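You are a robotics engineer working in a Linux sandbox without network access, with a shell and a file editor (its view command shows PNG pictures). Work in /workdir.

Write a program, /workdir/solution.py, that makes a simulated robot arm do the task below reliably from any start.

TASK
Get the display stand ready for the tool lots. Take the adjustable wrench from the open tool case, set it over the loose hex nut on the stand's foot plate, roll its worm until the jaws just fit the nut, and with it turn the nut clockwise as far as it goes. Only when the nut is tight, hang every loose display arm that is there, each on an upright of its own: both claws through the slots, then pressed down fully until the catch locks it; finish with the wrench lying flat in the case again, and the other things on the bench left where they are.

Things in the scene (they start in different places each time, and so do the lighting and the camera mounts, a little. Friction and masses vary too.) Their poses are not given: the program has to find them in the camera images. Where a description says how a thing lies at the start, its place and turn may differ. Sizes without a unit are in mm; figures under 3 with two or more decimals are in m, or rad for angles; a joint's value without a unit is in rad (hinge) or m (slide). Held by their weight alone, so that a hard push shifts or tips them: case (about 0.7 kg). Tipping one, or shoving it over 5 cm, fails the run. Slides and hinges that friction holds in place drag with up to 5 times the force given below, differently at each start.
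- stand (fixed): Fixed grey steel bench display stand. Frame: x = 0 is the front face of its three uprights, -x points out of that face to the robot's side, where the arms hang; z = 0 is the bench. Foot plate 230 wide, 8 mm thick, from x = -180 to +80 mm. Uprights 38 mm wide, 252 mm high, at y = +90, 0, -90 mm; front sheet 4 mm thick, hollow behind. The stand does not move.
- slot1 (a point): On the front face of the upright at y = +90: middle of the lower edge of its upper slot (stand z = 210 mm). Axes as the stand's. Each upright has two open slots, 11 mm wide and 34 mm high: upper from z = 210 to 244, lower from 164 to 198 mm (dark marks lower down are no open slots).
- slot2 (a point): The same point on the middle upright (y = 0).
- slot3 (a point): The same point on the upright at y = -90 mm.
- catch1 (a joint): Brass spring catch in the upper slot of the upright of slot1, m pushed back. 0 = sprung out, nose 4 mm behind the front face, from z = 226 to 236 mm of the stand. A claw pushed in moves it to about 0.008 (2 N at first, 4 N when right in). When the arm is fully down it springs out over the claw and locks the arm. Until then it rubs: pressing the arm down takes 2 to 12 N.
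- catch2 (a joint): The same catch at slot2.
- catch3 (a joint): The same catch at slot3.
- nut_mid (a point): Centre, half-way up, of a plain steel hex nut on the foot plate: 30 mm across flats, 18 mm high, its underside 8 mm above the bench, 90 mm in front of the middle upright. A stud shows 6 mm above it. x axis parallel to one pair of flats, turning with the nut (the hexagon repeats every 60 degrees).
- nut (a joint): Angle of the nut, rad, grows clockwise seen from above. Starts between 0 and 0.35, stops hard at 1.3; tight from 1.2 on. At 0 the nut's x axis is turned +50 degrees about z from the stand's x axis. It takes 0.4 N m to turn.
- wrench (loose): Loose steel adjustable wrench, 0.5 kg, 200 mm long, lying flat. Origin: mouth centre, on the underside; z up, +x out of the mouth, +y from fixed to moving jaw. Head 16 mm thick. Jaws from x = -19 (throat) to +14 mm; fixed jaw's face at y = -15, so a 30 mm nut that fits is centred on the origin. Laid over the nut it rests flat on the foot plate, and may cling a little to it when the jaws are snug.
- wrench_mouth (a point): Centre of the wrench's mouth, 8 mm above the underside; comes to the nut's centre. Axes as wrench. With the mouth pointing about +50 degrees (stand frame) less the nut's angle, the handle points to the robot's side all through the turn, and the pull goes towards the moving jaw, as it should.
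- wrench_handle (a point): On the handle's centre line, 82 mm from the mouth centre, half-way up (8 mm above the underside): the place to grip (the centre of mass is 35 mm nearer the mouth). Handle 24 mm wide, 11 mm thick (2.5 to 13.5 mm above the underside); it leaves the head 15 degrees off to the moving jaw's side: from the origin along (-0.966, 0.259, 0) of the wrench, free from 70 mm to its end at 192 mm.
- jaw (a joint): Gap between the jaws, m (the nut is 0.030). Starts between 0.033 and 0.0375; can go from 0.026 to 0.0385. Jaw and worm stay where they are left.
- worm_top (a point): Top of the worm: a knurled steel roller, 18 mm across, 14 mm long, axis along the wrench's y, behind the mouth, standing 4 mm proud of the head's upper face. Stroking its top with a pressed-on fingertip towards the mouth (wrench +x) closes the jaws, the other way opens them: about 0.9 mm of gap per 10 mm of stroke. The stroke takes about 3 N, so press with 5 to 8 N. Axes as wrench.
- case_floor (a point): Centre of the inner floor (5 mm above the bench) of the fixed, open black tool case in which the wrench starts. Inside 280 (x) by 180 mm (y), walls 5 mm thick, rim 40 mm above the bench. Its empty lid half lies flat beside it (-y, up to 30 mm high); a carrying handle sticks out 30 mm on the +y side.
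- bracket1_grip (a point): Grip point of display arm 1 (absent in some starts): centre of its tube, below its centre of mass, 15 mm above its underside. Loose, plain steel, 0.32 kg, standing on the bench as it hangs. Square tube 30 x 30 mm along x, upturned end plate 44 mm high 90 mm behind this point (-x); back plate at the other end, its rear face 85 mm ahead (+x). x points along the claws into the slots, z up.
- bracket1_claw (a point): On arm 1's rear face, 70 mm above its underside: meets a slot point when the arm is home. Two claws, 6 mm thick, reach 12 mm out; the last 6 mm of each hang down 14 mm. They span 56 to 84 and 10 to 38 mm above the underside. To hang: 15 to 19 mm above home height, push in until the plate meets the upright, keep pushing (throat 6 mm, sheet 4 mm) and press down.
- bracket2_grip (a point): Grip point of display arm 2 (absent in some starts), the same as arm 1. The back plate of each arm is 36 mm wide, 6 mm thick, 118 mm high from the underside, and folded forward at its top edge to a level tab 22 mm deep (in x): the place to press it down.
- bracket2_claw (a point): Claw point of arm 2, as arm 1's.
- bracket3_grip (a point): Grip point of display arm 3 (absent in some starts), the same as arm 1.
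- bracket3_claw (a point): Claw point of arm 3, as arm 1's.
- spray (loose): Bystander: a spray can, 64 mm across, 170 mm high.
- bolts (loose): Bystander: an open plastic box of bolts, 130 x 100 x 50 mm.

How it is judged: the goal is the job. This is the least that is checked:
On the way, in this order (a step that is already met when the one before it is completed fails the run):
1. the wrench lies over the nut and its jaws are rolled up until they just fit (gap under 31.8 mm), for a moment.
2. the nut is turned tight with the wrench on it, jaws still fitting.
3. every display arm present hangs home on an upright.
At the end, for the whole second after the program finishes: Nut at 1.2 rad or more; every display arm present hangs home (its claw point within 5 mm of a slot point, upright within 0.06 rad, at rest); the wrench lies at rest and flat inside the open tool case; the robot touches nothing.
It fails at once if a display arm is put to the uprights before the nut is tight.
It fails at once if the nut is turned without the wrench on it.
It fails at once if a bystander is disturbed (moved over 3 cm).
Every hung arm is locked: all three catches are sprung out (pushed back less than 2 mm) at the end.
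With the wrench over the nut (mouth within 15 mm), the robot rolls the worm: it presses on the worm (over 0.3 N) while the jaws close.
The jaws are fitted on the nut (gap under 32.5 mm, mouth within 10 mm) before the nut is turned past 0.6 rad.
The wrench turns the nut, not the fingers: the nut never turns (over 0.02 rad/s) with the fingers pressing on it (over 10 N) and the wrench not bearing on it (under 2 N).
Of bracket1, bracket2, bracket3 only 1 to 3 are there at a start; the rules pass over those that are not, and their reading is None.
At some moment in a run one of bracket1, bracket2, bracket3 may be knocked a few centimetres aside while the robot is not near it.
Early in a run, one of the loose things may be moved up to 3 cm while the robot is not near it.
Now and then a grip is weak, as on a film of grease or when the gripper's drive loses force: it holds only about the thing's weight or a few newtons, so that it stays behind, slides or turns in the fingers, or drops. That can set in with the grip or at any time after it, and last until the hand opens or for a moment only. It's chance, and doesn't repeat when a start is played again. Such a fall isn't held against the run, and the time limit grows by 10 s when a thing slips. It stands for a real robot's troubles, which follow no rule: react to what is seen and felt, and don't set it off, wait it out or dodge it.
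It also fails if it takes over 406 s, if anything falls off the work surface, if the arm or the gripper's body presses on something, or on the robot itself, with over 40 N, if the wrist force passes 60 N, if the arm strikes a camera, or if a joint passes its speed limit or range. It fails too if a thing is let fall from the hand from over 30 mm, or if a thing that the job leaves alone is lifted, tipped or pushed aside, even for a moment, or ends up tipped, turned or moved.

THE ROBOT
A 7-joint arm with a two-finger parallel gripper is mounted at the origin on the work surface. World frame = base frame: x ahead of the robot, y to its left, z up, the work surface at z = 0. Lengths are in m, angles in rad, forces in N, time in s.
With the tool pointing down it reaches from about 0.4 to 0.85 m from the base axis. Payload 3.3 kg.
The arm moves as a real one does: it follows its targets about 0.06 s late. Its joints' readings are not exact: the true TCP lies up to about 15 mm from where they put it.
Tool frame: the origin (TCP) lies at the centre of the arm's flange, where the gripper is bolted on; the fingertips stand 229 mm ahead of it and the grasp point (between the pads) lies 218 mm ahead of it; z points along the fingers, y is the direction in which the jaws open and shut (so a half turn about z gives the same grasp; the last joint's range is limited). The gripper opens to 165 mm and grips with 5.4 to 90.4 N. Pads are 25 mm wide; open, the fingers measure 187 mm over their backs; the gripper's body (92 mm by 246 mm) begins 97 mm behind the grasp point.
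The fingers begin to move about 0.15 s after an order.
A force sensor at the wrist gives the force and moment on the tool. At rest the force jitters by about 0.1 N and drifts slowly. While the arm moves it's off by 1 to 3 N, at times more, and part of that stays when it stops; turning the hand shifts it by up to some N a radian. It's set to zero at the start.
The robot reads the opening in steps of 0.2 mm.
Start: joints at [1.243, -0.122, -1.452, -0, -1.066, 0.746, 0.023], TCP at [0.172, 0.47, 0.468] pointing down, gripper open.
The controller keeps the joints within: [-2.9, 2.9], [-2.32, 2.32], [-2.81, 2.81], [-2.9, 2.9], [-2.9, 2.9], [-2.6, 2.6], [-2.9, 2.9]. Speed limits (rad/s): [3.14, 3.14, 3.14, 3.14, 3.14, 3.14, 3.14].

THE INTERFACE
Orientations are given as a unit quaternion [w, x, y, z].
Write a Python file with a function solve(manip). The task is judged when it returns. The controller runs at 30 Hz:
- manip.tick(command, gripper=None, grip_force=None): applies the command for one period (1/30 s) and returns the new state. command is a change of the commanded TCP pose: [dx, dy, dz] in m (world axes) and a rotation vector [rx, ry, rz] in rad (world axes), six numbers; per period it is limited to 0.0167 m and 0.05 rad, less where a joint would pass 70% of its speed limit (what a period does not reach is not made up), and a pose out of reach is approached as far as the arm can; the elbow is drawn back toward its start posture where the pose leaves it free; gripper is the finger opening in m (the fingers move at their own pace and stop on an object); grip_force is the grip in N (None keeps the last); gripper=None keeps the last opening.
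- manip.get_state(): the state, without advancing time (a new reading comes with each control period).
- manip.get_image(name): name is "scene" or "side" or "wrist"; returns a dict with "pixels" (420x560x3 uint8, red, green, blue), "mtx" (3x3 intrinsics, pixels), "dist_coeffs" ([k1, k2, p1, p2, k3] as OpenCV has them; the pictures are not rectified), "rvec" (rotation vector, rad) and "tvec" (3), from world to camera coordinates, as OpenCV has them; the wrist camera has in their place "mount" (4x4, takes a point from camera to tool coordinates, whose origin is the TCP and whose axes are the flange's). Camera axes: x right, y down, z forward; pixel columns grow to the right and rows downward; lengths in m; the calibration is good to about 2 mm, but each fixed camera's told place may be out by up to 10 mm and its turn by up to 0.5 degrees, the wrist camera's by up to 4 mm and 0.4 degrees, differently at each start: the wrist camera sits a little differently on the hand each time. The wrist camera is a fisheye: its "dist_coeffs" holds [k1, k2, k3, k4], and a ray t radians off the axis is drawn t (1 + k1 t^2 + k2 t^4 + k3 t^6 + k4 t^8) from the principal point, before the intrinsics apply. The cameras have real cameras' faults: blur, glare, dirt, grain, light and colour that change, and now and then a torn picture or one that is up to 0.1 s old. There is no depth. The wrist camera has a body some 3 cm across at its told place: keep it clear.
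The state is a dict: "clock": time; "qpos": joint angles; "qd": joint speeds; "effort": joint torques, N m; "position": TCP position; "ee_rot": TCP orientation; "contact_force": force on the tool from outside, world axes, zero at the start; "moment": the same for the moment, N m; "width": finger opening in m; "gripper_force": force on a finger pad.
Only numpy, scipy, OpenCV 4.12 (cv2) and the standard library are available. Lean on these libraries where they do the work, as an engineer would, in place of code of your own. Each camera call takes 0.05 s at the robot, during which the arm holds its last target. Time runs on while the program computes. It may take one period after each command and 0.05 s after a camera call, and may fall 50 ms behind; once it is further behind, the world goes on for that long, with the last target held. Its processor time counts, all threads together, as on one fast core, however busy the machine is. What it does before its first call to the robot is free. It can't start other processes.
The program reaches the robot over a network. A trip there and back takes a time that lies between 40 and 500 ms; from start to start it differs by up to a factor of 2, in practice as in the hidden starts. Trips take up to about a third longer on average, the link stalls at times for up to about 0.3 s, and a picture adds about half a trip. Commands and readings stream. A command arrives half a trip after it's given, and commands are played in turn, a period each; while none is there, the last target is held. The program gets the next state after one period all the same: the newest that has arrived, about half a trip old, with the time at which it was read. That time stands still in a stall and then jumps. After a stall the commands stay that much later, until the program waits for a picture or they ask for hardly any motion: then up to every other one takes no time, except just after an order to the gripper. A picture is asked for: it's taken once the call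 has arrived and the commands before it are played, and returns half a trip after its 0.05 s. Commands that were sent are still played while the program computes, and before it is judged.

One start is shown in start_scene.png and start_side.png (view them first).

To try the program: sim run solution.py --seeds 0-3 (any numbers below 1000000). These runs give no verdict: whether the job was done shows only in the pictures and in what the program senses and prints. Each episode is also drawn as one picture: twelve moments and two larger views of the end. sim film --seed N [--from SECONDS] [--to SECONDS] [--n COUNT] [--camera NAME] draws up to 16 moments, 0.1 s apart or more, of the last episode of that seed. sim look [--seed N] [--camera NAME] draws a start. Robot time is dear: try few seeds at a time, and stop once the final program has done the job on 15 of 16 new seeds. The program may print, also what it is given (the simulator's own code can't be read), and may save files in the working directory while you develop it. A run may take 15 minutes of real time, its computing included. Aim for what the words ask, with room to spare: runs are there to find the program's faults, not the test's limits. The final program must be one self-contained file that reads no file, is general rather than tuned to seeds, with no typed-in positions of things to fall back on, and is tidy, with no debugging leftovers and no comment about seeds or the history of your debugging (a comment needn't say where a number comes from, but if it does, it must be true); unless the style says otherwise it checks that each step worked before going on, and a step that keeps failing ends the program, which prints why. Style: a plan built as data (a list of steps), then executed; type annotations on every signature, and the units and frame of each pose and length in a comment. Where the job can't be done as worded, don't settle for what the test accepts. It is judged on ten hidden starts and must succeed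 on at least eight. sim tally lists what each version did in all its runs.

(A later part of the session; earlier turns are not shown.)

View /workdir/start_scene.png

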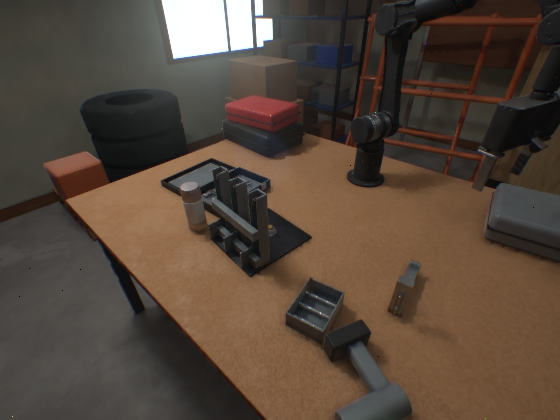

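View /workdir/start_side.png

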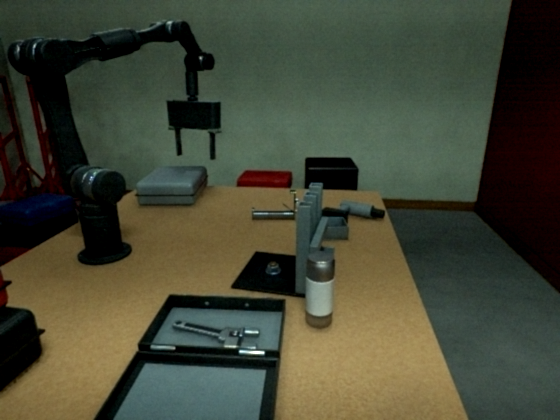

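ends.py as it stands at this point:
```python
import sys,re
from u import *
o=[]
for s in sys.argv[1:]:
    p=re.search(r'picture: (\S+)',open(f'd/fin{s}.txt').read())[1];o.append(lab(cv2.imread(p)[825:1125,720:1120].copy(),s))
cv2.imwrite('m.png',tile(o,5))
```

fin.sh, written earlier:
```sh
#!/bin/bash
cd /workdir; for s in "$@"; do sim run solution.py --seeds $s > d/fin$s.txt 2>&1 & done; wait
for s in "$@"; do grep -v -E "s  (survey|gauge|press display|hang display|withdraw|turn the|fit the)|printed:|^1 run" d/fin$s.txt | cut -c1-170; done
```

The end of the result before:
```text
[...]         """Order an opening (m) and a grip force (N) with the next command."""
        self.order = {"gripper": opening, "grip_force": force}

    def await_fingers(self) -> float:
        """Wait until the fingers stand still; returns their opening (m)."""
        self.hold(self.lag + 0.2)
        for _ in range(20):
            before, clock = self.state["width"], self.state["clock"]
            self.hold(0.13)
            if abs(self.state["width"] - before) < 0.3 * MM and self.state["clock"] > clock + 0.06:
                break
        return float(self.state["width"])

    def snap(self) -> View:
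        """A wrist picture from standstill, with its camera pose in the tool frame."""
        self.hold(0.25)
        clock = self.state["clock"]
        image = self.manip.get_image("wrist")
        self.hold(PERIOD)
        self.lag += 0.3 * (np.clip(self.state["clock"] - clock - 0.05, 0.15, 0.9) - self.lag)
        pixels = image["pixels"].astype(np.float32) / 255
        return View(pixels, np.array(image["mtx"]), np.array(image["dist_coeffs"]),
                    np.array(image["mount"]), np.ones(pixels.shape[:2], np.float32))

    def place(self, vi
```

```bash
cd /workdir && cat solution.py | tail -c +29001 | head -c 21000
```

```bash
cd /workdir && cat solution.py | tail -c +50001
```

```bash
cd /workdir && ./fin.sh 400 401 402 403; python3 ends.py 400 401 402 403
```

```text
ew: View, hand: Array, opening: float) -> View:
        """A snapped view put into the world frame, given the hand's pose and opening (m) when it was taken."""
        clear = hand_mask(replace(view, camera=self.mount), opening)
        return replace(view, camera=hand @ TOOL_IN_HAND @ self.mount, clear=clear)

    def look(self) -> View:
        """A wrist picture in the world frame. The hand is free, so its offset from the goal is taken up too."""
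        view = self.snap()
        self.goal = self.hand
        return self.place(view, self.hand, self.state["width"])


# ---------------------------------------------------------------- the job

# Hand poses (m, world frame) from which the camera sweeps the part of the bench that the arm can reach.
SWEEP = [pose((0.35, y, 0.28)) for y in (0.33, 0.0, -0.3)]
ALL_YAWS = np.arange(-180, 180, 4) * DEG  # rad
GRIP_FORCE = 85.0  # N
FIRM = 0.92 * GRIP_FORCE  # N on a pad, below which the grip has gone weak

NUT = pose((-90 * MM, 0, 8 * MM))  # m, stand frame: the wrench's origin when it lies on the nut
MOUTH_AT_START = 50 * DEG - 0.175  # rad, stand frame: the flats in the middle of the nut's starting range
MOUTH_AT_STOP = 50 * DEG - 1.3  # rad, stand frame: the flats when the nut is at its stop
BEARING = 0.45  # N m, more than it takes to slide the wrench over the foot plate and less than to turn the nut
HARDEST = 4.8  # N m, the most that the nut may take on its way, to stay within the wrist's limit at the stop
SNUG_PLAY = 8 * DEG  # rad, backlash from side to side of jaws about 31 mm apart
WORM = np.array([-37.5, 10, 20]) * MM  # m, top of the worm seen from the nut, along the wrench's axes
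HANDLE_WIDTH = 24 * MM  # m
HANDLE_OPENING = 56 * MM  # m, of the fingers, to grip the handle or let it go
LEVER = 157 * MM  # m, from the nut to where a finger pushes the handle
STRADDLE = 80 * MM  # m, opening of the fingers on either side of the handle, to feel its backlash
PAD_ASIDE = (STRADDLE - HANDLE_WIDTH) / 2  # m, from the handle's centre line to the hand when one of them touches it
BACK_ASIDE = -22 * MM  # m, the same when the back of the shut fingers pushes it clockwise
HANDLE_GRIP = pose(yaw=HANDLE_TURN) @ pose((-90 * MM, 0, 1.2 * MM))  # m, wrench frame: the hand on the handle
BEFORE_NUT = pose((-42 * MM, -3 * MM, 4 * MM))  # m, from the wrench on the nut: drawn back, its open mouth centred
WRENCH_IN_CASE = pose((85 * MM, -18 * MM, 5 * MM))  # m, case frame: the wrench in the middle of the floor
WRENCH_CARRY = 65 * MM  # m above the bench, clear of the case's rim and the stud
WRENCH_MASS = np.array([-45, 12, 8]) * MM  # m, wrench frame: its centre of mass
WRENCH_SAG = 0.12  # N m, a good half of the moment of the wrench's weight about the grip

TUBE_WIDTH = 30 * MM  # m, and as high
TUBE_OPENING = 52 * MM  # m, of the fingers, to grip the tube or let it go
TUBE_GRIP = pose((-8 * MM, 0, 12.5 * MM))  # m, arm frame: the hand on the tube, its body above a neighbour's tab
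END_PLATE = pose((-92 * MM, 0, 0))  # m, arm frame: below the middle of the upturned end plate
CLAWS = np.array([90, 0, 47]) * MM  # m, arm frame: middle of the two claws
ARM_HOME = np.array([-85, 0, 140]) * MM  # m, stand frame: origin of an arm at home on the middle upright
HOOK_RISE = 17 * MM  # m above home, for the claws to pass through the slots
ARM_CARRY = ARM_HOME[2] + HOOK_RISE + TUBE_GRIP[2, 3]  # m, the hand above the bench when the claws face the slots
TAB_TOP = 258 * MM  # m, stand frame z of the tab of an arm at home
UPRIGHTS = (-90 * MM, 0.0, 90 * MM)  # m, stand frame y
ARM_SEEN = 0.65  # correlation above which a display arm is taken to be there


def spread(shift: Sequence[float], turn: Sequence[float]) -> tuple[float, ...]:
    """How far a pose may be off, from mm along and degrees about its own axes to m and rad."""
    return (*(np.array(shift) * MM), *(np.array(turn) * DEG))


def yaws_near(frame: Array, degrees: float) -> Array:
    """Headings (rad, world) within some degrees of a pose's."""
    return yaw_of(frame) + np.arange(-degrees, degrees + 1, 2) * DEG


def distinct_arms(sightings: Sequence[Sighting], least: float) -> list[Array]:
    """Poses (m, world) of the sightings, best first, that pass `least` and do not lie along a better one's tube."""
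    arms: list[Array] = []
    for seen in sightings:
        offsets = [np.abs((inverse(arm) @ seen.frame)[:2, 3]) for arm in arms]
        if seen.support > least and not any(x < 0.17 and y < 0.022 for x, y in offsets):
            arms.append(seen.frame)
    return arms


def require(condition: bool, complaint: str) -> None:
    """Fail the current step unless the condition holds."""
    if not condition:
        raise StepFailed(complaint)


class Job:
    """What is known about the bench, and the steps that act on it.

    Poses are in m in the world frame of the joint readings. That frame is a little warped, so each thing is looked
    at again, and its height is felt, close to where the hand will work on it.
    """

    def __init__(self, robot: Robot) -> None:
        self.robot = robot
        self.stand = self.case = self.wrench = np.eye(4)
        self.nut = np.eye(4)  # on the foot plate under the stud, axes as the stand's
        self.mouth = MOUTH_AT_START  # rad, stand frame: where the wrench points while it is on the nut
        self.drag = 0.0  # N m that the nut takes just before its stop
        self.clings = False  # whether the jaws may be too snug to come off the nut
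        self.press = 8.0  # N on the worm
        self.arms: list[Array] = []  # loose display arms
        self.tabs: dict[int, Array] = {}  # for each hooked arm, the hand pose that presses it home
        self.all_hung = False
        self.arm_count = 0  # the most display arms there have been, hung and loose together
        self.put_back: Callable[[], None] | None = None  # sets down what the hand holds

    def note(self, text: str) -> None:
        print(f"{self.robot.state['clock']:6.1f} s  {text}")

    # ------------------------------------------------------------ gripping and recovering

    def grip(self, hand: Array, width: float, put_back: Callable[[], None], what: str) -> None:
        """Go to `hand` (world) and grip a thing `width` (m) wide; `put_back` sets it down if a step fails."""
        robot = self.robot
        robot.move(hand)
        robot.fingers(0.0, GRIP_FORCE)
        opening = robot.await_fingers()
        require(abs(opening - width) < 2.5 * MM, f"the fingers closed to {opening / MM:.1f} mm on {what}")
        require(robot.state["gripper_force"] > FIRM, f"the grip on {what} is weak")
        self.put_back = put_back
        self.watch_grip()

    def watch_grip(self, bump: float = np.inf, sag: float = np.inf) -> None:
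        """From now on, fail if the grip goes weak or empty, if something pushes the thing sideways with `bump` (N),
        or if the moment of its weight suddenly changes by `sag` (N m) because it turns between the pads."""
        robot = self.robot
        zero, clock, bumps = robot.side_force, robot.state["clock"], 0
        moments: deque[float] = deque(maxlen=30)

        def watch() -> None:
            nonlocal clock, bumps
            require(self.holding(), "it slipped out of the fingers")
            require(robot.state["gripper_force"] > FIRM, "the grip went weak")
            if robot.state["clock"] > clock:
                clock = robot.state["clock"]
                bumps = bumps + 1 if np.linalg.norm(robot.side_force - zero) > bump else 0
                require(bumps < 3, "it ran into something")
                moments.append(robot.nose_down)
                change = np.abs(np.array(moments)[-9:] - np.median(moments))  # outlasts the jolts of the arm's motion
                require(change.min() < sag, "it turned in the fingers")

        robot.watch = watch

    def holding(self) -> bool:
        """Whether the thing that was gripped is still between the fingers."""
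        return self.put_back is not None and self.robot.state["width"] > 4 * MM

    def release(self, opening: float) -> None:
        """Open the fingers to `opening` (m)."""
        self.robot.watch = self.put_back = None
        self.robot.fingers(opening)
        self.robot.await_fingers()

    def recover(self) -> None:
        """After a failure: take the load off, set down what is still held, and get clear."""
        robot = self.robot
        robot.watch = None
        robot.settle()
        robot.move(level(robot.hand))
        if self.holding():
            self.put_back()
        self.release(max(robot.state["width"], 50 * MM))
        robot.move(shifted(robot.goal, UP * 0.06), 0.2)
        self.arms = []

    # ------------------------------------------------------------ finding the stand and the case

    def survey(self) -> None:
        """Calibrate the wrist camera on the open fingers, and find the stand and the case."""
        robot, shots = self.robot, []
        robot.fingers(0.165)
        for hand in SWEEP:
            robot.travel(hand, 0.23)
            shots.append((robot.snap(), robot.hand, robot.state["width"]))
        robot.mount = calibrate_mount([shot[0] for shot in shots])
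        views = [robot.place(*shot) for shot in shots]

        def best_fit(model: Model, guesses: list[Sighting], doubt: Sequence[float]) -> Sighting:
            """Each guess fitted in its nearest view; the best by the sum of correlation and edge support."""
            fits = [fit([min(views, key=lambda view: apart(view.camera, guess.frame))], model, guess.frame, doubt,
                        (7, 5, 4, 3, 2.5)) for guess in guesses]
            return max((replace(seen, support=seen.support + guess.support) for seen, guess in zip(fits, guesses)),
                       key=lambda seen: seen.support)

        facing = yaws_near(np.eye(4), 60)  # both face the robot
        plates = search(views, FOOT_PLATE, np.array([0.65, 0, 0]), (0.25, 0.5), facing, 5 * MM, 6)
        stand = best_fit(STAND, plates, spread((10, 10, 8), (0.3, 0.3, 3)))
        require(stand.support > 1.2, "the stand was not seen")
        cases = search(views, CASE, np.array([0.55, 0, stand.frame[2, 3]]), (0.3, 0.6), facing, 6 * MM, 5)
        case = best_fit(CASE, cases, spread((15, 15, 2), (0.2, 0.2, 3)))
        require(case.support > 1.02, "the case was not seen")
        self.stand, self.case = level(stand.frame), level(case.frame)

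    def gauge_stand(self) -> None:
        """Look at the stand from close by and feel the height of its foot plate."""
        robot = self.robot
        robot.fingers(0.06)
        robot.travel(self.stand @ pose((-0.23, 0, 0.18)), 0.18)
        view = robot.look()
        robot.move(self.stand @ pose((-0.155, 0, 22 * MM)))
        bench = robot.touch_down(self.stand[2, 3] + 8 * MM, 12 * MM, "the foot plate") - 8 * MM
        robot.move(self.stand @ pose((-0.2, 0, 0.11)))
        seen = fit([view], STAND, at_height(self.stand, bench), spread((5, 5, 1), (0.3, 0.3, 2)))
        require(seen.support > 0.3, "the stand is not where it was first seen")
        self.stand, self.case = at_height(level(seen.frame), bench), at_height(self.case, bench)
        self.nut, self.wrench = self.stand @ NUT, self.case @ WRENCH_IN_CASE

    def see_case(self, view: View) -> bool:
        """Follow the case if it has been moved; returns whether it was seen."""
        guess = search([view], CASE, self.case[:3, 3], (0.05, 0.05), yaws_near(self.case, 16), 4 * MM, 1)[0]
        if guess.support < 0.55:
            return False
        seen = fit([view], CASE, guess.frame, spread((5, 5, 1), (0.2, 0.2, 2)))
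        self.case = at_height(level(seen.frame), self.case[2, 3])
        return True

    # ------------------------------------------------------------ the wrench

    def in_case(self, wrench: Array) -> bool:
        """Whether a wrench at this pose (world) lies wholly between the case's walls."""
        return bool((np.abs(apply(inverse(self.case) @ wrench, WRENCH.points)[:, :2]) < (0.143, 0.093)).all())

    def at_rest(self, wrench: Array) -> Array:
        """The wrench's pose (world) brought to the height of what lies under it: case, foot plate or bench."""
        if self.in_case(wrench):
            return at_height(wrench, self.case[2, 3] + 5 * MM)
        x, y = apply(inverse(self.stand) @ wrench, WRENCH_MASS)[:2]
        return at_height(wrench, self.stand[2, 3] + (8 * MM if x > -0.18 and abs(y) < 0.115 else 0))

    def see_wrench(self, views: Sequence[View], half: float, degrees: float, far: bool = False) -> float:
        """Find the wrench within `half` (m) and some `degrees` of where it is believed to be; returns the correlation.

        With `far`, a clearly better match further off, in any direction, is taken instead.
        """
        views = [without(view, self.case, CASE_WALLS) for view in views]
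        centre = self.wrench[:3, 3]
        found = search(views, WRENCH, centre, (half, half), yaws_near(self.wrench, degrees), 2.5 * MM, 1)[0]
        if far:
            other = search(views, WRENCH, centre, (0.16, 0.16), ALL_YAWS, 3 * MM, 1)[0]
            found = other if other.support > max(found.support + 0.06, 0.35) else found
        seen = fit(views, WRENCH, found.frame, spread((2, 2, 0.5), (0.2, 0.2, 1.5)), (3, 2.5, 2))
        self.wrench = self.at_rest(level(seen.frame))
        return found.support

    def find_wrench(self) -> None:
        """Look for the wrench around where it was last, first from higher up and then from close by."""
        robot = self.robot
        robot.fingers(HANDLE_OPENING)
        bench, middle = self.stand[2, 3], self.wrench @ HANDLE_GRIP
        robot.travel(pose(middle[:3, 3], yaw_of(self.stand)) @ pose((-0.125, 0, 0.11)), bench + 0.09)
        high = robot.look()
        if apart(middle, self.case) < 0.2:
            require(self.see_case(high) or not self.in_case(self.wrench), "the case is not where it was last seen")
        require(self.see_wrench([high], 0.04, 26, far=True) > 0.27, "the wrench was not seen")
        robot.move(at_height(self.wrench @ HANDLE_GRIP @ pose((-0.05, 0, 0)), bench + 0.07))
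        require(self.see_wrench([high, robot.look()], 0.012, 10) > 0.22, "the wrench was not seen from close by")

    def pick_wrench(self) -> None:
        """Grip the handle, lift the wrench to carrying height, and check that it is level in the fingers."""
        robot = self.robot
        self.loosen_jaws()
        self.find_wrench()
        hand, floor, cased = self.wrench @ HANDLE_GRIP, self.wrench[2, 3], self.in_case(self.wrench)
        robot.move(at_height(hand, robot.goal[2, 3]))
        robot.move(shifted(hand, UP * (0.018 if cased else 0.04)))
        empty, unloaded = robot.steady_nose_down(), robot.force
        if cased:
            floor = robot.touch_down(floor, 4 * MM, "the case's floor")
            self.case = at_height(self.case, floor - 5 * MM)
        else:  # the handle may reach out over the edge of the foot plate
            floor = max(floor - 2 * MM, robot.touch_down(floor - 2 * MM, 7 * MM, "the surface under the wrench"))
        hand = at_height(hand, floor + HANDLE_GRIP[2, 3])
        self.grip(hand, HANDLE_WIDTH, self.set_wrench_down, "the wrench")
        if robot.feel(UP, 25 * MM, 12.0, 25 * MM, 10 * MM, unloaded) is not None:  # a harder pull would tilt it
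            self.clings = apart(self.wrench, self.nut) < 14 * MM
            raise StepFailed("the wrench is stuck")
        require(robot.steady_nose_down() - empty > WRENCH_SAG / 2, "the wrench's head stayed down")
        self.watch_grip(sag=WRENCH_SAG)
        robot.move(at_height(robot.goal, self.stand[2, 3] + WRENCH_CARRY), 0.12)

    def carry_wrench(self, target: Array) -> None:
        """Take the held wrench to above `target` (world), keeping track of where it would fall."""
        robot = self.robot
        self.watch_grip(bump=3.5, sag=WRENCH_SAG)
        for hand in robot.path(at_height(target @ HANDLE_GRIP, robot.goal[2, 3]), 0.13):
            self.wrench = self.at_rest(level(robot.hand) @ inverse(HANDLE_GRIP))
            robot.tick(hand)
        self.wrench = self.at_rest(target)

    def set_wrench_down(self) -> None:
        """Lay the held wrench down, even if its head hangs, on the side of the case's wall where that head is."""
        robot = self.robot
        robot.watch = None
        target = level(robot.goal) @ inverse(HANDLE_GRIP)
        if (inverse(self.case) @ self.wrench)[1, 3] < 0.095:
            target = self.case @ WRENCH_IN_CASE
        else:
            nearest = apply(inverse(self.case) @ target, WRENCH.points)[:, 1].min()
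            target = shifted(target, self.case[:3, 1] * max(0.0, 0.135 - nearest))  # clear of the case's handle
        self.wrench = self.at_rest(target)
        hand = self.wrench @ HANDLE_GRIP
        robot.move(at_height(hand, robot.goal[2, 3]), 0.06)
        robot.move(at_height(hand, min(robot.goal[2, 3] + 2 * MM, hand[2, 3] + 0.025)), 0.06)  # just clear
        robot.touch_down(hand[2, 3], 5 * MM, "the wrench come to rest", limit=14.0)
        self.release(HANDLE_OPENING)

    def set_wrench_on_nut(self) -> None:
        """Slide the open jaws over the nut, just above the foot plate, and leave the wrench lying there."""
        robot = self.robot
        self.pick_wrench()
        ready = self.nut @ pose(yaw=self.mouth) @ BEFORE_NUT
        self.carry_wrench(ready)
        self.watch_grip(bump=2.5, sag=WRENCH_SAG)
        robot.move(ready @ HANDLE_GRIP, 0.06)
        view = robot.look()
        gripped = robot.hand @ inverse(HANDLE_GRIP)
        wrench = fit([view], WRENCH, gripped, spread((4, 1.2, 1), (0.2, 0.2, 0.5)), (4, 3, 2.5))
        stud = fit([view], STUD, at_height(self.nut, self.stand[2, 3]), spread((3, 3, 0.1), (0.01,) * 3), (5, 4, 3))
        self.nut = at_height(level(stud.frame), self.nut[2, 3])
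        self.watch_grip()
        contact = self.slide_over_nut(inverse(robot.hand) @ level(wrench.frame), (ready @ HANDLE_GRIP)[2, 3])
        robot.watch = None
        self.wrench = self.nut @ pose(yaw=self.mouth)
        back = self.wrench[:3, :2] @ (-1.5 * MM, 1.5 * MM)  # off the throat, and the fixed jaw towards its flat
        robot.move(at_height(shifted(level(contact), back), (self.wrench @ HANDLE_GRIP)[2, 3]))
        robot.settle()
        self.release(50 * MM)
        robot.move(shifted(robot.goal, UP * 0.035))

    def slide_over_nut(self, held: Array, z: float) -> Array:
        """Push the wrench, `held` in the hand frame, at the hand height `z` (m, world) until its throat meets the nut.

        Returns the hand's pose then (world). A jaw's tip that meets the nut instead is moved aside for the next try.
        """
        robot, aside = self.robot, 0.0  # m, to the moving jaw's side
        for turn, step in zip((0, 0, 0, 7, 7, -7, -7, 0, 0), (2.2, 2.2) + (1.3,) * 7):  # degrees, mm
            on = self.nut @ pose(yaw=self.mouth + turn * DEG)
            robot.move(at_height(level(on @ pose((8 * MM, aside, 0)) @ BEFORE_NUT @ inverse(held)), z))
            zero, untwisted = robot.settle(), robot.moment[2]
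            contact = robot.feel(on[:3, 0], 48 * MM, 6.0, 16 * MM, 9 * MM, zero)
            require(contact is not None, "the wrench's throat did not meet the nut")
            if (inverse(on) @ contact @ held)[0, 3] > -6 * MM:
                self.mouth += turn * DEG
                return contact
            # The moving jaw's tip is in line with the grip and the fixed jaw's 38 mm beside it: that twists the hand.
            fixed_jaw = (untwisted - robot.moment[2]) / ((zero - robot.force) @ on[:3, 0]) > 18 * MM
            self.note(f"the {'fixed' if fixed_jaw else 'moving'} jaw's tip met the nut")
            aside += (-step if fixed_jaw else step) * MM
            robot.move(robot.goal @ pose((-12 * MM, 0, 0)))
        raise StepFailed("the jaws would not go over the nut")

    def stroke_worm(self, sense: int, count: int) -> None:
        """Stroke the worm `count` times with the shut fingertips: sense +1 closes the jaws, -1 opens them."""
        robot = self.robot
        wrench = self.nut @ pose(yaw=self.mouth)
        top, along = apply(wrench, WORM), sense * wrench[:3, 0]
        heading = yaw_of(self.stand) + np.clip(self.mouth, -22 * DEG, 22 * DEG)  # keeps the body off the uprights

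        def spot(ahead: float, z: float) -> Array:
            """Hand pose `ahead` mm along the stroke from the worm, at height z (m)."""
            return at_height(pose(top + ahead * MM * along, heading), z)

        robot.fingers(0.0, 60.0)
        robot.travel(spot(0, top[2] + 12 * MM), top[2] + 12 * MM)
        robot.await_fingers()
        robot.move(spot(0, top[2] + 4 * MM))
        z = robot.touch_down(top[2], 3 * MM, "the worm")
        require(abs(z - top[2]) < 3 * MM, "the worm is not at its height")
        robot.move(spot(0, z + 4 * MM))
        robot.move(spot(-9, z + 3 * MM), 0.06)
        zero = robot.settle()
        depth = (self.press - 2 - 3 * sense) /
```

```text
 STIFFNESS  # dragging the fingertip outwards adds some 3 N of press
        for _ in range(count):
            pressing = []
            for target, speed in ((spot(-9, z - depth), 0.02), (spot(14, z - depth), 0.025),
                                  (spot(10, z + 4 * MM), 0.04), (spot(-9, z + 3 * MM), 0.06)):
                for hand in robot.path(target, speed):
                    robot.tick(hand)
                    pressing.append(robot.force[2] - zero[2])
            depth += 0.6 * (self.press - np.percentile(pressing, 75)) / STIFFNESS
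        robot.move(shifted(robot.goal, UP * 0.012))

    def by_handle(self, mouth: float, aside: float, lever: float = LEVER) -> Array:
        """Hand pose `lever` (m) from the nut and `aside` (m) to the left of the handle, when the wrench points along
        `mouth` (rad, stand frame)."""
        handle = mouth + HANDLE_TURN
        place = apply(self.nut @ pose(yaw=handle), (-lever, aside, 6 * MM))  # the body passes over a tab
        return pose(place, yaw_of(self.stand) + max(handle, 0.4 * handle))  # keeps the body off the display arms

    def felt_mouth(self, aside: float) -> float:
        """Where the wrench points (rad, stand frame) if the measured hand is `aside` (m) to the handle's left."""
        x, y = (inverse(self.nut) @ self.robot.hand)[:2, 3]
        return float(np.arctan2(-y, -x) + np.arcsin(aside / np.hypot(x, y)) - HANDLE_TURN)

    def felt_torque(self, zero: Array) -> float:
        """Clockwise torque (N m) that the fingers put on the nut; `zero` is the moment (N m, world) without contact."""
        moment = self.robot.moment - zero
        force = np.cross(UP, moment) / TOOL_IN_HAND[2, 3]
        return float((moment + np.cross(self.robot.hand[:3, 3] - self.nut[:3, 3], force))[2])

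    def swing(self, start: float, end: float, aside: float, rate: float, limit: float, zero: Array) -> Array:
        """Push the handle from `start` to `end` (mouth angles, rad, stand frame) at `rate` (rad/s), or until the
        torque passes `limit` (N m). Returns rows of angle felt (rad) and torque (N m) in the sense of the push.

        The finger spirals inwards, so that its friction keeps the wrench's throat against the nut.
        """
        robot, readings = self.robot, []
        sense = np.sign(start - end)
        lever = np.sqrt(apart(robot.goal, self.nut) ** 2 - aside ** 2)
        robot.move(self.by_handle(start, aside, lever), 0.08)
        for mouth in np.arange(start, end, -sense * rate * PERIOD):
            robot.tick(self.by_handle(mouth, aside, lever - 0.14 * MM * abs(mouth - start) / DEG))
            readings.append((self.felt_mouth(aside), sense * self.felt_torque(zero)))
            if readings[-1][1] > limit:
                break
        return np.array(readings)

    def lower_by_handle(self, hand: Array, opening: float) -> Array:
        """Come down beside the handle to `hand` (world) with an `opening` (m); returns the moment (N m) there."""
        robot = self.robot
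        robot.fingers(opening, GRIP_FORCE)
        robot.move(at_height(robot.goal, max(robot.goal[2, 3], self.nut[2, 3] + 0.03)))
        robot.move(at_height(hand, robot.goal[2, 3]))
        robot.await_fingers()
        robot.move(shifted(hand, UP * 0.015))
        require(robot.feel(-UP, 0.015, 6.0, 22 * MM, 7 * MM) is None, "a finger came down on the handle")
        return robot.moment

    def bear(self, start: float, sense: int, limit: float, zero: Array) -> Array:
        """Swing the handle from `start` (mouth angle, rad), clockwise for `sense` +1, until the jaws bear on the nut
        with `limit` (N m) and go on doing so: jaws that were wedged resist only for a moment. Returns as `swing`."""
        last, readings = start - sense * 42 * DEG, []
        while True:
            readings += [*self.swing(start, last, sense * PAD_ASIDE, 8 * DEG, limit, zero)]
            self.robot.settle()
            start = self.felt_mouth(sense * PAD_ASIDE)
            if sense * self.felt_torque(zero) > 0.9 * limit or sense * (start - last) < 4 * DEG:
                return np.array(readings)

    def measure_play(self) -> float:
        """Backlash (rad) of the wrench on the nut from side to side; `self.mouth` becomes the middle of it."""
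        robot = self.robot
        zero = self.lower_by_handle(self.by_handle(self.mouth, 0), STRADDLE)
        there = self.bear(self.mouth + 8 * DEG, +1, BEARING, zero)
        clockwise, drag = self.felt_mouth(PAD_ASIDE), self.felt_torque(zero)
        free = there[np.argmax(there[:, 1] > BEARING / 3), 0] - there[-1, 0]  # swung before the jaws took hold
        back = self.bear(clockwise - 2 * DEG, -1, max(BEARING, 0.6 * drag), zero)
        play = max(back[-1, 0] - clockwise, free)
        end = self.felt_mouth(-PAD_ASIDE)  # the nut may have given way while the last commands were played
        self.mouth = max(end, clockwise + play) - play / 2
        robot.move(self.by_handle(end, 0), 0.08)
        return play

    def fit_jaws(self) -> None:
        """Roll the worm until the backlash shows that the jaws just fit."""
        robot, strokes, last_play = self.robot, 5, 26 * DEG
        for _ in range(4):
            self.stroke_worm(+1, strokes)
            play = self.measure_play()
            self.note(f"backlash {play / DEG:.1f} degrees")
            if play < SNUG_PLAY:
                return
            # Jaws that close askew stall on the nut's corners, so square the wrench up before rolling on.
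            robot.move(self.by_handle(self.mouth + play / 2 + DEG, PAD_ASIDE), 0.08)
            robot.move(self.by_handle(self.mouth - DEG, PAD_ASIDE), 0.02)
            robot.move(self.by_handle(self.mouth, 0), 0.08)
            if play > last_play - 2 * DEG:
                self.press = min(self.press + 3.5, 18.0)  # the fingertip only skidded
            strokes, last_play = 2 + int(play / (9 * DEG)), play
        raise StepFailed("the jaws do not close on the nut")

    def turn_nut(self) -> None:
        """Push the handle clockwise with the shut fingers until the nut meets its stop."""
        robot = self.robot
        zero = self.lower_by_handle(self.by_handle(self.mouth + 8 * DEG, BACK_ASIDE), 0.0)
        slow_from = min(MOUTH_AT_STOP + 2 * DEG, self.mouth)
        readings = self.swing(self.mouth + 4 * DEG, slow_from, BACK_ASIDE, 14 * DEG, HARDEST, zero)
        self.drag = drag = max(self.drag, readings[-30:, 1].max())
        require(drag < HARDEST, "the nut will not turn")
        readings = self.swing(slow_from, MOUTH_AT_STOP - 32 * DEG, BACK_ASIDE, 5 * DEG, drag + 1.2, zero)
        self.mouth, torque = readings[-1]
        self.wrench = self.nut @ pose(yaw=self.mouth)
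        robot.move(self.by_handle(self.mouth + 5 * DEG, BACK_ASIDE), 0.06)
        robot.move(shifted(robot.goal, UP * 0.04))
        robot.move(self.nut @ pose(yaw=-20 * DEG) @ pose((-0.15, 0.03, 0.05)))
        self.see_wrench([robot.look()], 0.015, 12)
        self.mouth = wrap(yaw_of(self.wrench) - yaw_of(self.stand))
        self.note(f"wrench turned to {self.mouth / DEG:.1f} degrees, torque from {drag:.1f} to {torque:.1f} N m")
        self.clings = apart(self.wrench, self.nut) < 14 * MM
        require(self.clings, "the wrench came off the nut")
        require(torque > drag + 1.2 and self.mouth < MOUTH_AT_STOP + 3 * DEG, "the nut did not reach its stop")

    def loosen_jaws(self) -> None:
        """Roll the worm back a little if the jaws are snug, because snug jaws cling to the nut."""
        if self.clings:
            self.clings = False
            self.stroke_worm(-1, 3)

    def return_wrench(self) -> None:
        """Take the wrench off the nut, lay it in the case, and see that it lies there."""
        robot = self.robot
        self.pick_wrench()
        self.carry_wrench(self.case @ WRENCH_IN_CASE)
        self.set_wrench_down()
        robot.move(shifted(robot.goal, UP * 0.06))
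        self.find_wrench()
        require(self.in_case(self.wrench), "the wrench does not lie inside the case")
        self.note("the wrench is seen lying in the case")

    # ------------------------------------------------------------ the display arms

    @property
    def side(self) -> float:
        """+1 if the side of the stand away from the case, where the loose arms are, is its left (+y), else -1."""
        return float(np.sign(self.stand[1, 3] - self.case[1, 3]))

    def find_arms(self) -> None:
        """List the display arms that stand on the bench, nearest to the stand first."""
        robot, views = self.robot, []
        for y in (0.17, 0.3, 0.43):
            robot.travel(pose((0.3, self.side * y, 0.26)), 0.2)
            views.append(robot.look())
        middle = np.array([0.55, self.side * 0.25, self.stand[2, 3]])
        sightings = search(views, ARM, middle, (0.25, 0.4), yaws_near(self.stand, 70), 4 * MM, 12)
        self.arms = sorted(distinct_arms(sightings, ARM_SEEN), key=lambda arm: self.side * arm[1, 3])
        self.note(f"{len(self.arms)} loose display arm(s)")

    def pick_arm(self, guess: Array) -> None:
        """Look at an arm from close by, since it may have been knocked, feel its tube's height, grip it and lift it."""
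        robot = self.robot
        robot.fingers(0.0)
        aside = 0.05 * self.side  # m, so that the camera's bracket does not hide the end plate
        robot.travel(pose(guess[:3, 3] + (-0.145, aside, 0.15)), robot.goal[2, 3])
        view = robot.look()
        found = distinct_arms(search([view], ARM, guess[:3, 3], (0.045, 0.045), yaws_near(guess, 40), 3 * MM, 5), 0.55)
        require(bool(found), "the display arm is no longer there")
        nearest = min(found, key=partial(apart, guess))
        arm = level(fit([view], ARM, nearest, spread((3, 3, 0.5), (0.1, 0.1, 2)), (3, 2.5, 2)).frame)
        hand = arm @ TUBE_GRIP
        robot.move(at_height(hand, robot.goal[2, 3]))
        robot.move(at_height(hand, arm[2, 3] + TUBE_WIDTH + 9 * MM))
        top = robot.touch_down(arm[2, 3] + TUBE_WIDTH, 5 * MM, "the tube")
        hand = at_height(hand, top - TUBE_WIDTH + TUBE_GRIP[2, 3])
        for opening in (TUBE_OPENING, 40 * MM):  # narrower if a finger comes down on a close neighbour
            robot.move(at_height(hand, top + 4 * MM))
            robot.fingers(opening)
            robot.await_fingers()
            if robot.feel(-UP, robot.goal[2, 3] - hand[2, 3], 6.0, 22 * MM, 7 * MM, robot.hold(0.1)) is None:
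                break
        else:
            self.drag_clear(arm, top)
            raise StepFailed("it stood too close to its neighbour, and has been dragged aside")
        self.grip(hand, TUBE_WIDTH, partial(self.set_arm_back, hand), "the display arm")
        robot.move(at_height(robot.goal, self.stand[2, 3] + ARM_CARRY), 0.2)

    def drag_clear(self, arm: Array, top: float) -> None:
        """Pinch the end plate of the arm at `arm` (world), its tube's top at the height `top` (m), and drag the arm
        sideways towards the stand. The fingers close along the tube, so they need no room beside it."""
        robot = self.robot
        pinch = at_height(arm @ END_PLATE @ pose((0, -3 * MM * self.side, 0), self.side * np.pi / 2), top + 3 * MM)
        robot.fingers(36 * MM)
        robot.travel(shifted(pinch, UP * 0.015), top + 0.03)
        require(robot.feel(-UP, 0.015, 6.0, 22 * MM, 7 * MM) is None, "a finger came down on the end plate")
        robot.fingers(0.0, GRIP_FORCE)
        require(1.5 * MM < robot.await_fingers() < 12 * MM, "the fingers missed the end plate")
        robot.feel(-self.side * arm[:3, 1], 32 * MM, 8.0, 25 * MM, 14 * MM)
        robot.settle()
        robot.move(level(robot.hand))
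        self.release(36 * MM)
        robot.move(shifted(robot.goal, UP * 0.03))
        robot.move(at_height(arm, robot.goal[2, 3]))

    def gate(self, hand: Array) -> Array:
        """Hand pose on the way between `hand` (world) and the stand's front that keeps a held arm off the uprights."""
        x, y = (inverse(self.stand) @ hand)[:2, 3]
        return at_height(self.stand @ pose((min(x, -0.13), np.clip(y, -0.17, 0.17), 0)), self.robot.goal[2, 3])

    def set_arm_back(self, hand: Array) -> None:
        """Stand the held arm where it was gripped, with the hand at `hand` (world)."""
        robot = self.robot
        if apart(robot.goal, hand) > 0.01:
            robot.move(at_height(robot.goal, self.stand[2, 3] + ARM_CARRY), 0.05)
            robot.move(robot.goal @ pose((-0.025, 0, 0)), 0.05)
            if apart(robot.goal, hand) > apart(self.gate(hand), hand):
                robot.move(self.gate(hand), 0.2)
            robot.move(at_height(hand, robot.goal[2, 3]), 0.2)
        robot.move(at_height(hand, min(robot.goal[2, 3] + 2 * MM, hand[2, 3] + 0.04)), 0.15)  # just clear
        robot.touch_down(hand[2, 3], 3 * MM, "the bench", limit=14.0)

    def hook_arm(self, y: float) -> Array:
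        """Put the held arm's claws through the upright at `y` (m, stand frame) and lower it.

        Returns the hand pose that rests on the arm's tab when it is home.
        """
        robot = self.robot
        self.watch_grip(bump=5.0)
        robot.move(self.gate(robot.goal), 0.25)
        robot.move(self.stand @ pose(ARM_HOME + (-28 * MM, y, HOOK_RISE)) @ TUBE_GRIP, 0.25)
        view = robot.look()
        gripped = robot.hand @ inverse(TUBE_GRIP)
        arm = max((fit([view], TAB, gripped @ pose((dx * MM, 0, 0)), spread((4, 1, 0.5), (0.3, 0.3, 0.5)))
                   for dx in (-5, 0, 5)), key=lambda seen: seen.support)
        claw_error = (apply(inverse(gripped) @ arm.frame, CLAWS) - CLAWS) * (0, 1, 0)  # m, sideways; depth is felt
        stand = fit([view], STAND, self.stand, spread((4, 3, 1), (0.3, 0.3, 0.7)))
        face = apply(inverse(self.stand) @ stand.frame, (0, y, 0.2)) * (1, 1, 0)
        seat = self.stand @ pose(ARM_HOME + face - claw_error) @ TUBE_GRIP  # the hand when the arm is home
        self.watch_grip()
        for aside, higher in ((0, 0), (2.5, 0), (-2.5, 0), (0, 3.5), (0, -3.5)):  # mm
            robot.move(seat @ pose((-23 * MM, aside * MM, HOOK_RISE + higher * MM)))
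            zero = robot.settle()
            contact = robot.feel(seat[:3, 0], 46 * MM, 6.5, 14 * MM, 9 * MM, zero)
            require(contact is not None, "the back plate did not meet the upright")
            if robot.resistance(np.array([3, 4, 5]) * MM) > 1.0:  # only a claw that goes in pushes the catch back
                break
            robot.move(robot.goal @ pose((-14 * MM, 0, 0)))
        else:
            raise StepFailed("the claws would not go through the slots")
        robot.watch = None  # with the claws in, lowering the arm is the quickest way to make it safe
        robot.move(robot.goal @ pose(((inverse(robot.goal) @ contact)[0, 3] + 5 * MM, 0, 0)))  # keeps pushing
        robot.feel(-UP, HOOK_RISE + (higher + 3) * MM, 18.0, 16 * MM, 9 * MM, zero)
        robot.settle()
        require(contact[2, 3] - robot.hand[2, 3] > 8 * MM, "the claws did not hook on")
        robot.move(level(robot.hand))
        self.release(TUBE_OPENING)
        return self.stand @ pose(face + (-13 * MM, 0, TAB_TOP))

    def hang_arm(self, rank: int) -> None:
        """Hook on the next loose arm, if there is one. The uprights are filled from the far side: `rank` 0, 1, 2."""
        if rank in self.tabs or self.all_hung:
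            return
        if not self.arms:
            self.find_arms()
            require(rank > 0 or bool(self.arms), "no display arm was seen")
            self.all_hung, self.arm_count = not self.arms, max(self.arm_count, rank + len(self.arms))
        if self.arms:
            self.pick_arm(self.arms.pop(0))
            self.tabs[rank] = self.hook_arm(UPRIGHTS[rank] * self.side)

    def press_home(self, rank: int) -> None:
        """Press on a hooked arm's tab, harder than the catch can rub, until it stands still at its home height."""
        if rank not in self.tabs:
            return
        robot, tab = self.robot, self.tabs.pop(rank)
        robot.move(at_height(robot.goal, tab[2, 3] + 0.03))
        robot.fingers(0.01)
        robot.move(shifted(tab, UP * 0.025))
        robot.move(shifted(tab, UP * 0.016))
        error = robot.touch_down(tab[2, 3], 2 * MM, "the tab", limit=20.0) - tab[2, 3]
        if error > MM:
            robot.move(shifted(tab, UP * (error + 2 * MM)))
            error = robot.touch_down(tab[2, 3], error, "the tab", limit=32.0) - tab[2, 3]
        robot.move(shifted(tab, UP * 0.035))
        robot.move(robot.goal @ pose((-0.1, 0, 0)))
        self.note(f"tab pressed to {error / MM:+.1f} mm of its home height")
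        require(error > -4 * MM, "there is no display arm on the upright")
        self.tabs[rank] = tab
        require(error < 3 * MM, "the display arm does not go all the way down")

    def withdraw(self) -> None:
        """Lift the hand clear, and check that no display arm was lost on the way."""
        self.robot.move(at_height(self.robot.goal, 0.31))
        self.robot.settle()
        require(len(self.tabs) >= self.arm_count, "a display arm that was seen before neither stands nor hangs")


# ---------------------------------------------------------------- the plan

@dataclass(frozen=True)
class Step:
    name: str
    action: Callable[[], None]  # checks its own result and raises StepFailed
    tries: int = 3
    retry_from: str | None = None  # the step to go back to after a failure, if not this one


def make_plan(job: Job) -> list[Step]:
    """The whole job. The steps for display arms that are not there do nothing."""
    plan = [
        Step("survey the bench", job.survey),
        Step("gauge the stand", job.gauge_stand, retry_from="survey the bench"),
        Step("set the wrench on the nut", job.set_wrench_on_nut, tries=6),
        Step("fit the jaws", job.fit_jaws, retry_from="set the wrench on the nut"),
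        Step("turn the nut", job.turn_nut),
        Step("return the wrench", job.return_wrench, tries=6),
    ]
    for rank in range(len(UPRIGHTS)):
        hang = Step(f"hang display arm {rank + 1}", partial(job.hang_arm, rank), tries=5)
        plan += [hang, Step(f"press display arm {rank + 1} home", partial(job.press_home, rank), retry_from=hang.name)]
    return plan + [Step("withdraw with every display arm hung", job.withdraw, tries=1)]


def execute(job: Job, plan: list[Step]) -> None:
    """Run the steps in turn; after a failure recover and try again, until a step has used up its tries."""
    names = [step.name for step in plan]
    failures: Counter[str] = Counter()
    index = 0
    while index < len(plan):
        step = plan[index]
        job.note(step.name)
        try:
            step.action()
            index += 1
        except StepFailed as failure:
            failures[step.name] += 1
            job.note(f"failed: {failure}")
            try:
                job.recover()
            except StepFailed as mishap:
                job.note(f"while recovering: {mishap}")
                job.put_back = None
                job.recover()
            if failures[step.name] >= step.tries:
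                job.note(f"giving up: could not {step.name} (try {step.tries} of {step.tries}) because {failure}")
                return
            index = names.index(step.retry_from or step.name)
    job.note("done")


def solve(manip: Any) -> None:
    job = Job(Robot(manip))
    execute(job, make_plan(job))
```

```text
seed 400: ran (294.37 s, 1.02 s of it while the program computed)
  peaks (forces smoothed over 0.04 s; joint_speed as a share of its limit): {'wrist_N': 30.29, 'joint_speed': 0.38}
      14.2 s  set the wrench on the nut
      35.0 s  the fixed jaw's tip met the nut
      72.6 s  backlash 21.7 degrees
     103.4 s  backlash 3.2 degrees
     119.4 s  wrench turned to -29.2 degrees, torque from 2.0 to 3.3 N m
     119.4 s  return the wrench
     144.2 s  failed: the grip went weak
     150.4 s  return the wrench
     161.2 s  failed: the grip went weak
     167.3 s  return the wrench
     196.1 s  the wrench is seen lying in the case
     203.2 s  3 loose display arm(s)
     231.6 s  tab pressed to +0.2 mm of its home height
     261.8 s  tab pressed to +0.2 mm of its home height
     291.8 s  tab pressed to +0.3 mm of its home height
     292.8 s  done
seed 400 drawn, picture: /workdir/pics/film_64_400.png
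seed 401: ran (195.57 s, 0.88 s of it while the program computed)
  peaks (forces smoothed over 0.04 s; joint_speed as a share of its limit): {'wrist_N': 25.66, 'joint_speed': 0.4}
      14.0 s  set the wrench on the nut
      69.2 s  backlash 21.9 degrees
      98.9 s  backlash 2.8 degrees
     112.8 s  wrench turned to -29.9 degrees, torque from 1.8 to 3.0 N m
     112.8 s  return the wrench
     152.4 s  the wrench is seen lying in the case
     159.2 s  1 loose display arm(s)
     187.5 s  tab pressed to +0.2 mm of its home height
     192.9 s  0 loose display arm(s)
     194.1 s  done
seed 401 drawn, picture: /workdir/pics/film_61_401.png
seed 402: ran (238.37 s, 1.12 s of it while the program computed)
  peaks (forces smoothed over 0.04 s; joint_speed as a share of its limit): {'wrist_N': 33.68, 'joint_speed': 0.39}
      12.7 s  set the wrench on the nut
      21.5 s  failed: the grip went weak
      27.2 s  set the wrench on the nut
      36.0 s  failed: the grip on the wrench is weak
      38.2 s  set the wrench on the nut
      91.2 s  backlash 14.1 degrees
     116.9 s  backlash 1.4 degrees
     130.7 s  wrench turned to -29.4 degrees, torque from 2.8 to 4.0 N m
     130.7 s  return the wrench
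     169.7 s  the wrench is seen lying in the case
     176.5 s  2 loose display arm(s)
     203.1 s  tab pressed to +0.2 mm of its home height
     230.8 s  tab pressed to +0.2 mm of its home height
     235.7 s  0 loose display arm(s)
     236.9 s  done
seed 402 drawn, picture: /workdir/pics/film_63_402.png
seed 403: ran (251.03 s, 0.82 s of it while the program computed)
  peaks (forces smoothed over 0.04 s; joint_speed as a share of its limit): {'wrist_N': 25.95, 'joint_speed': 0.39}
      13.9 s  set the wrench on the nut
      69.9 s  backlash 11.9 degrees
      96.5 s  backlash 1.0 degrees
     110.5 s  wrench turned to -28.6 degrees, torque from 1.6 to 2.8 N m
     110.5 s  return the wrench
     151.8 s  the wrench is seen lying in the case
     158.8 s  3 loose display arm(s)
     187.0 s  tab pressed to +0.2 mm of its home height
     217.5 s  tab pressed to +0.1 mm of its home height
     248.5 s  tab pressed to +0.1 mm of its home height
     249.5 s  done
seed 403 drawn, picture: /workdir/pics/film_62_403.png
```

View /workdir/m.png

View /workdir/pics/film_64_400.png

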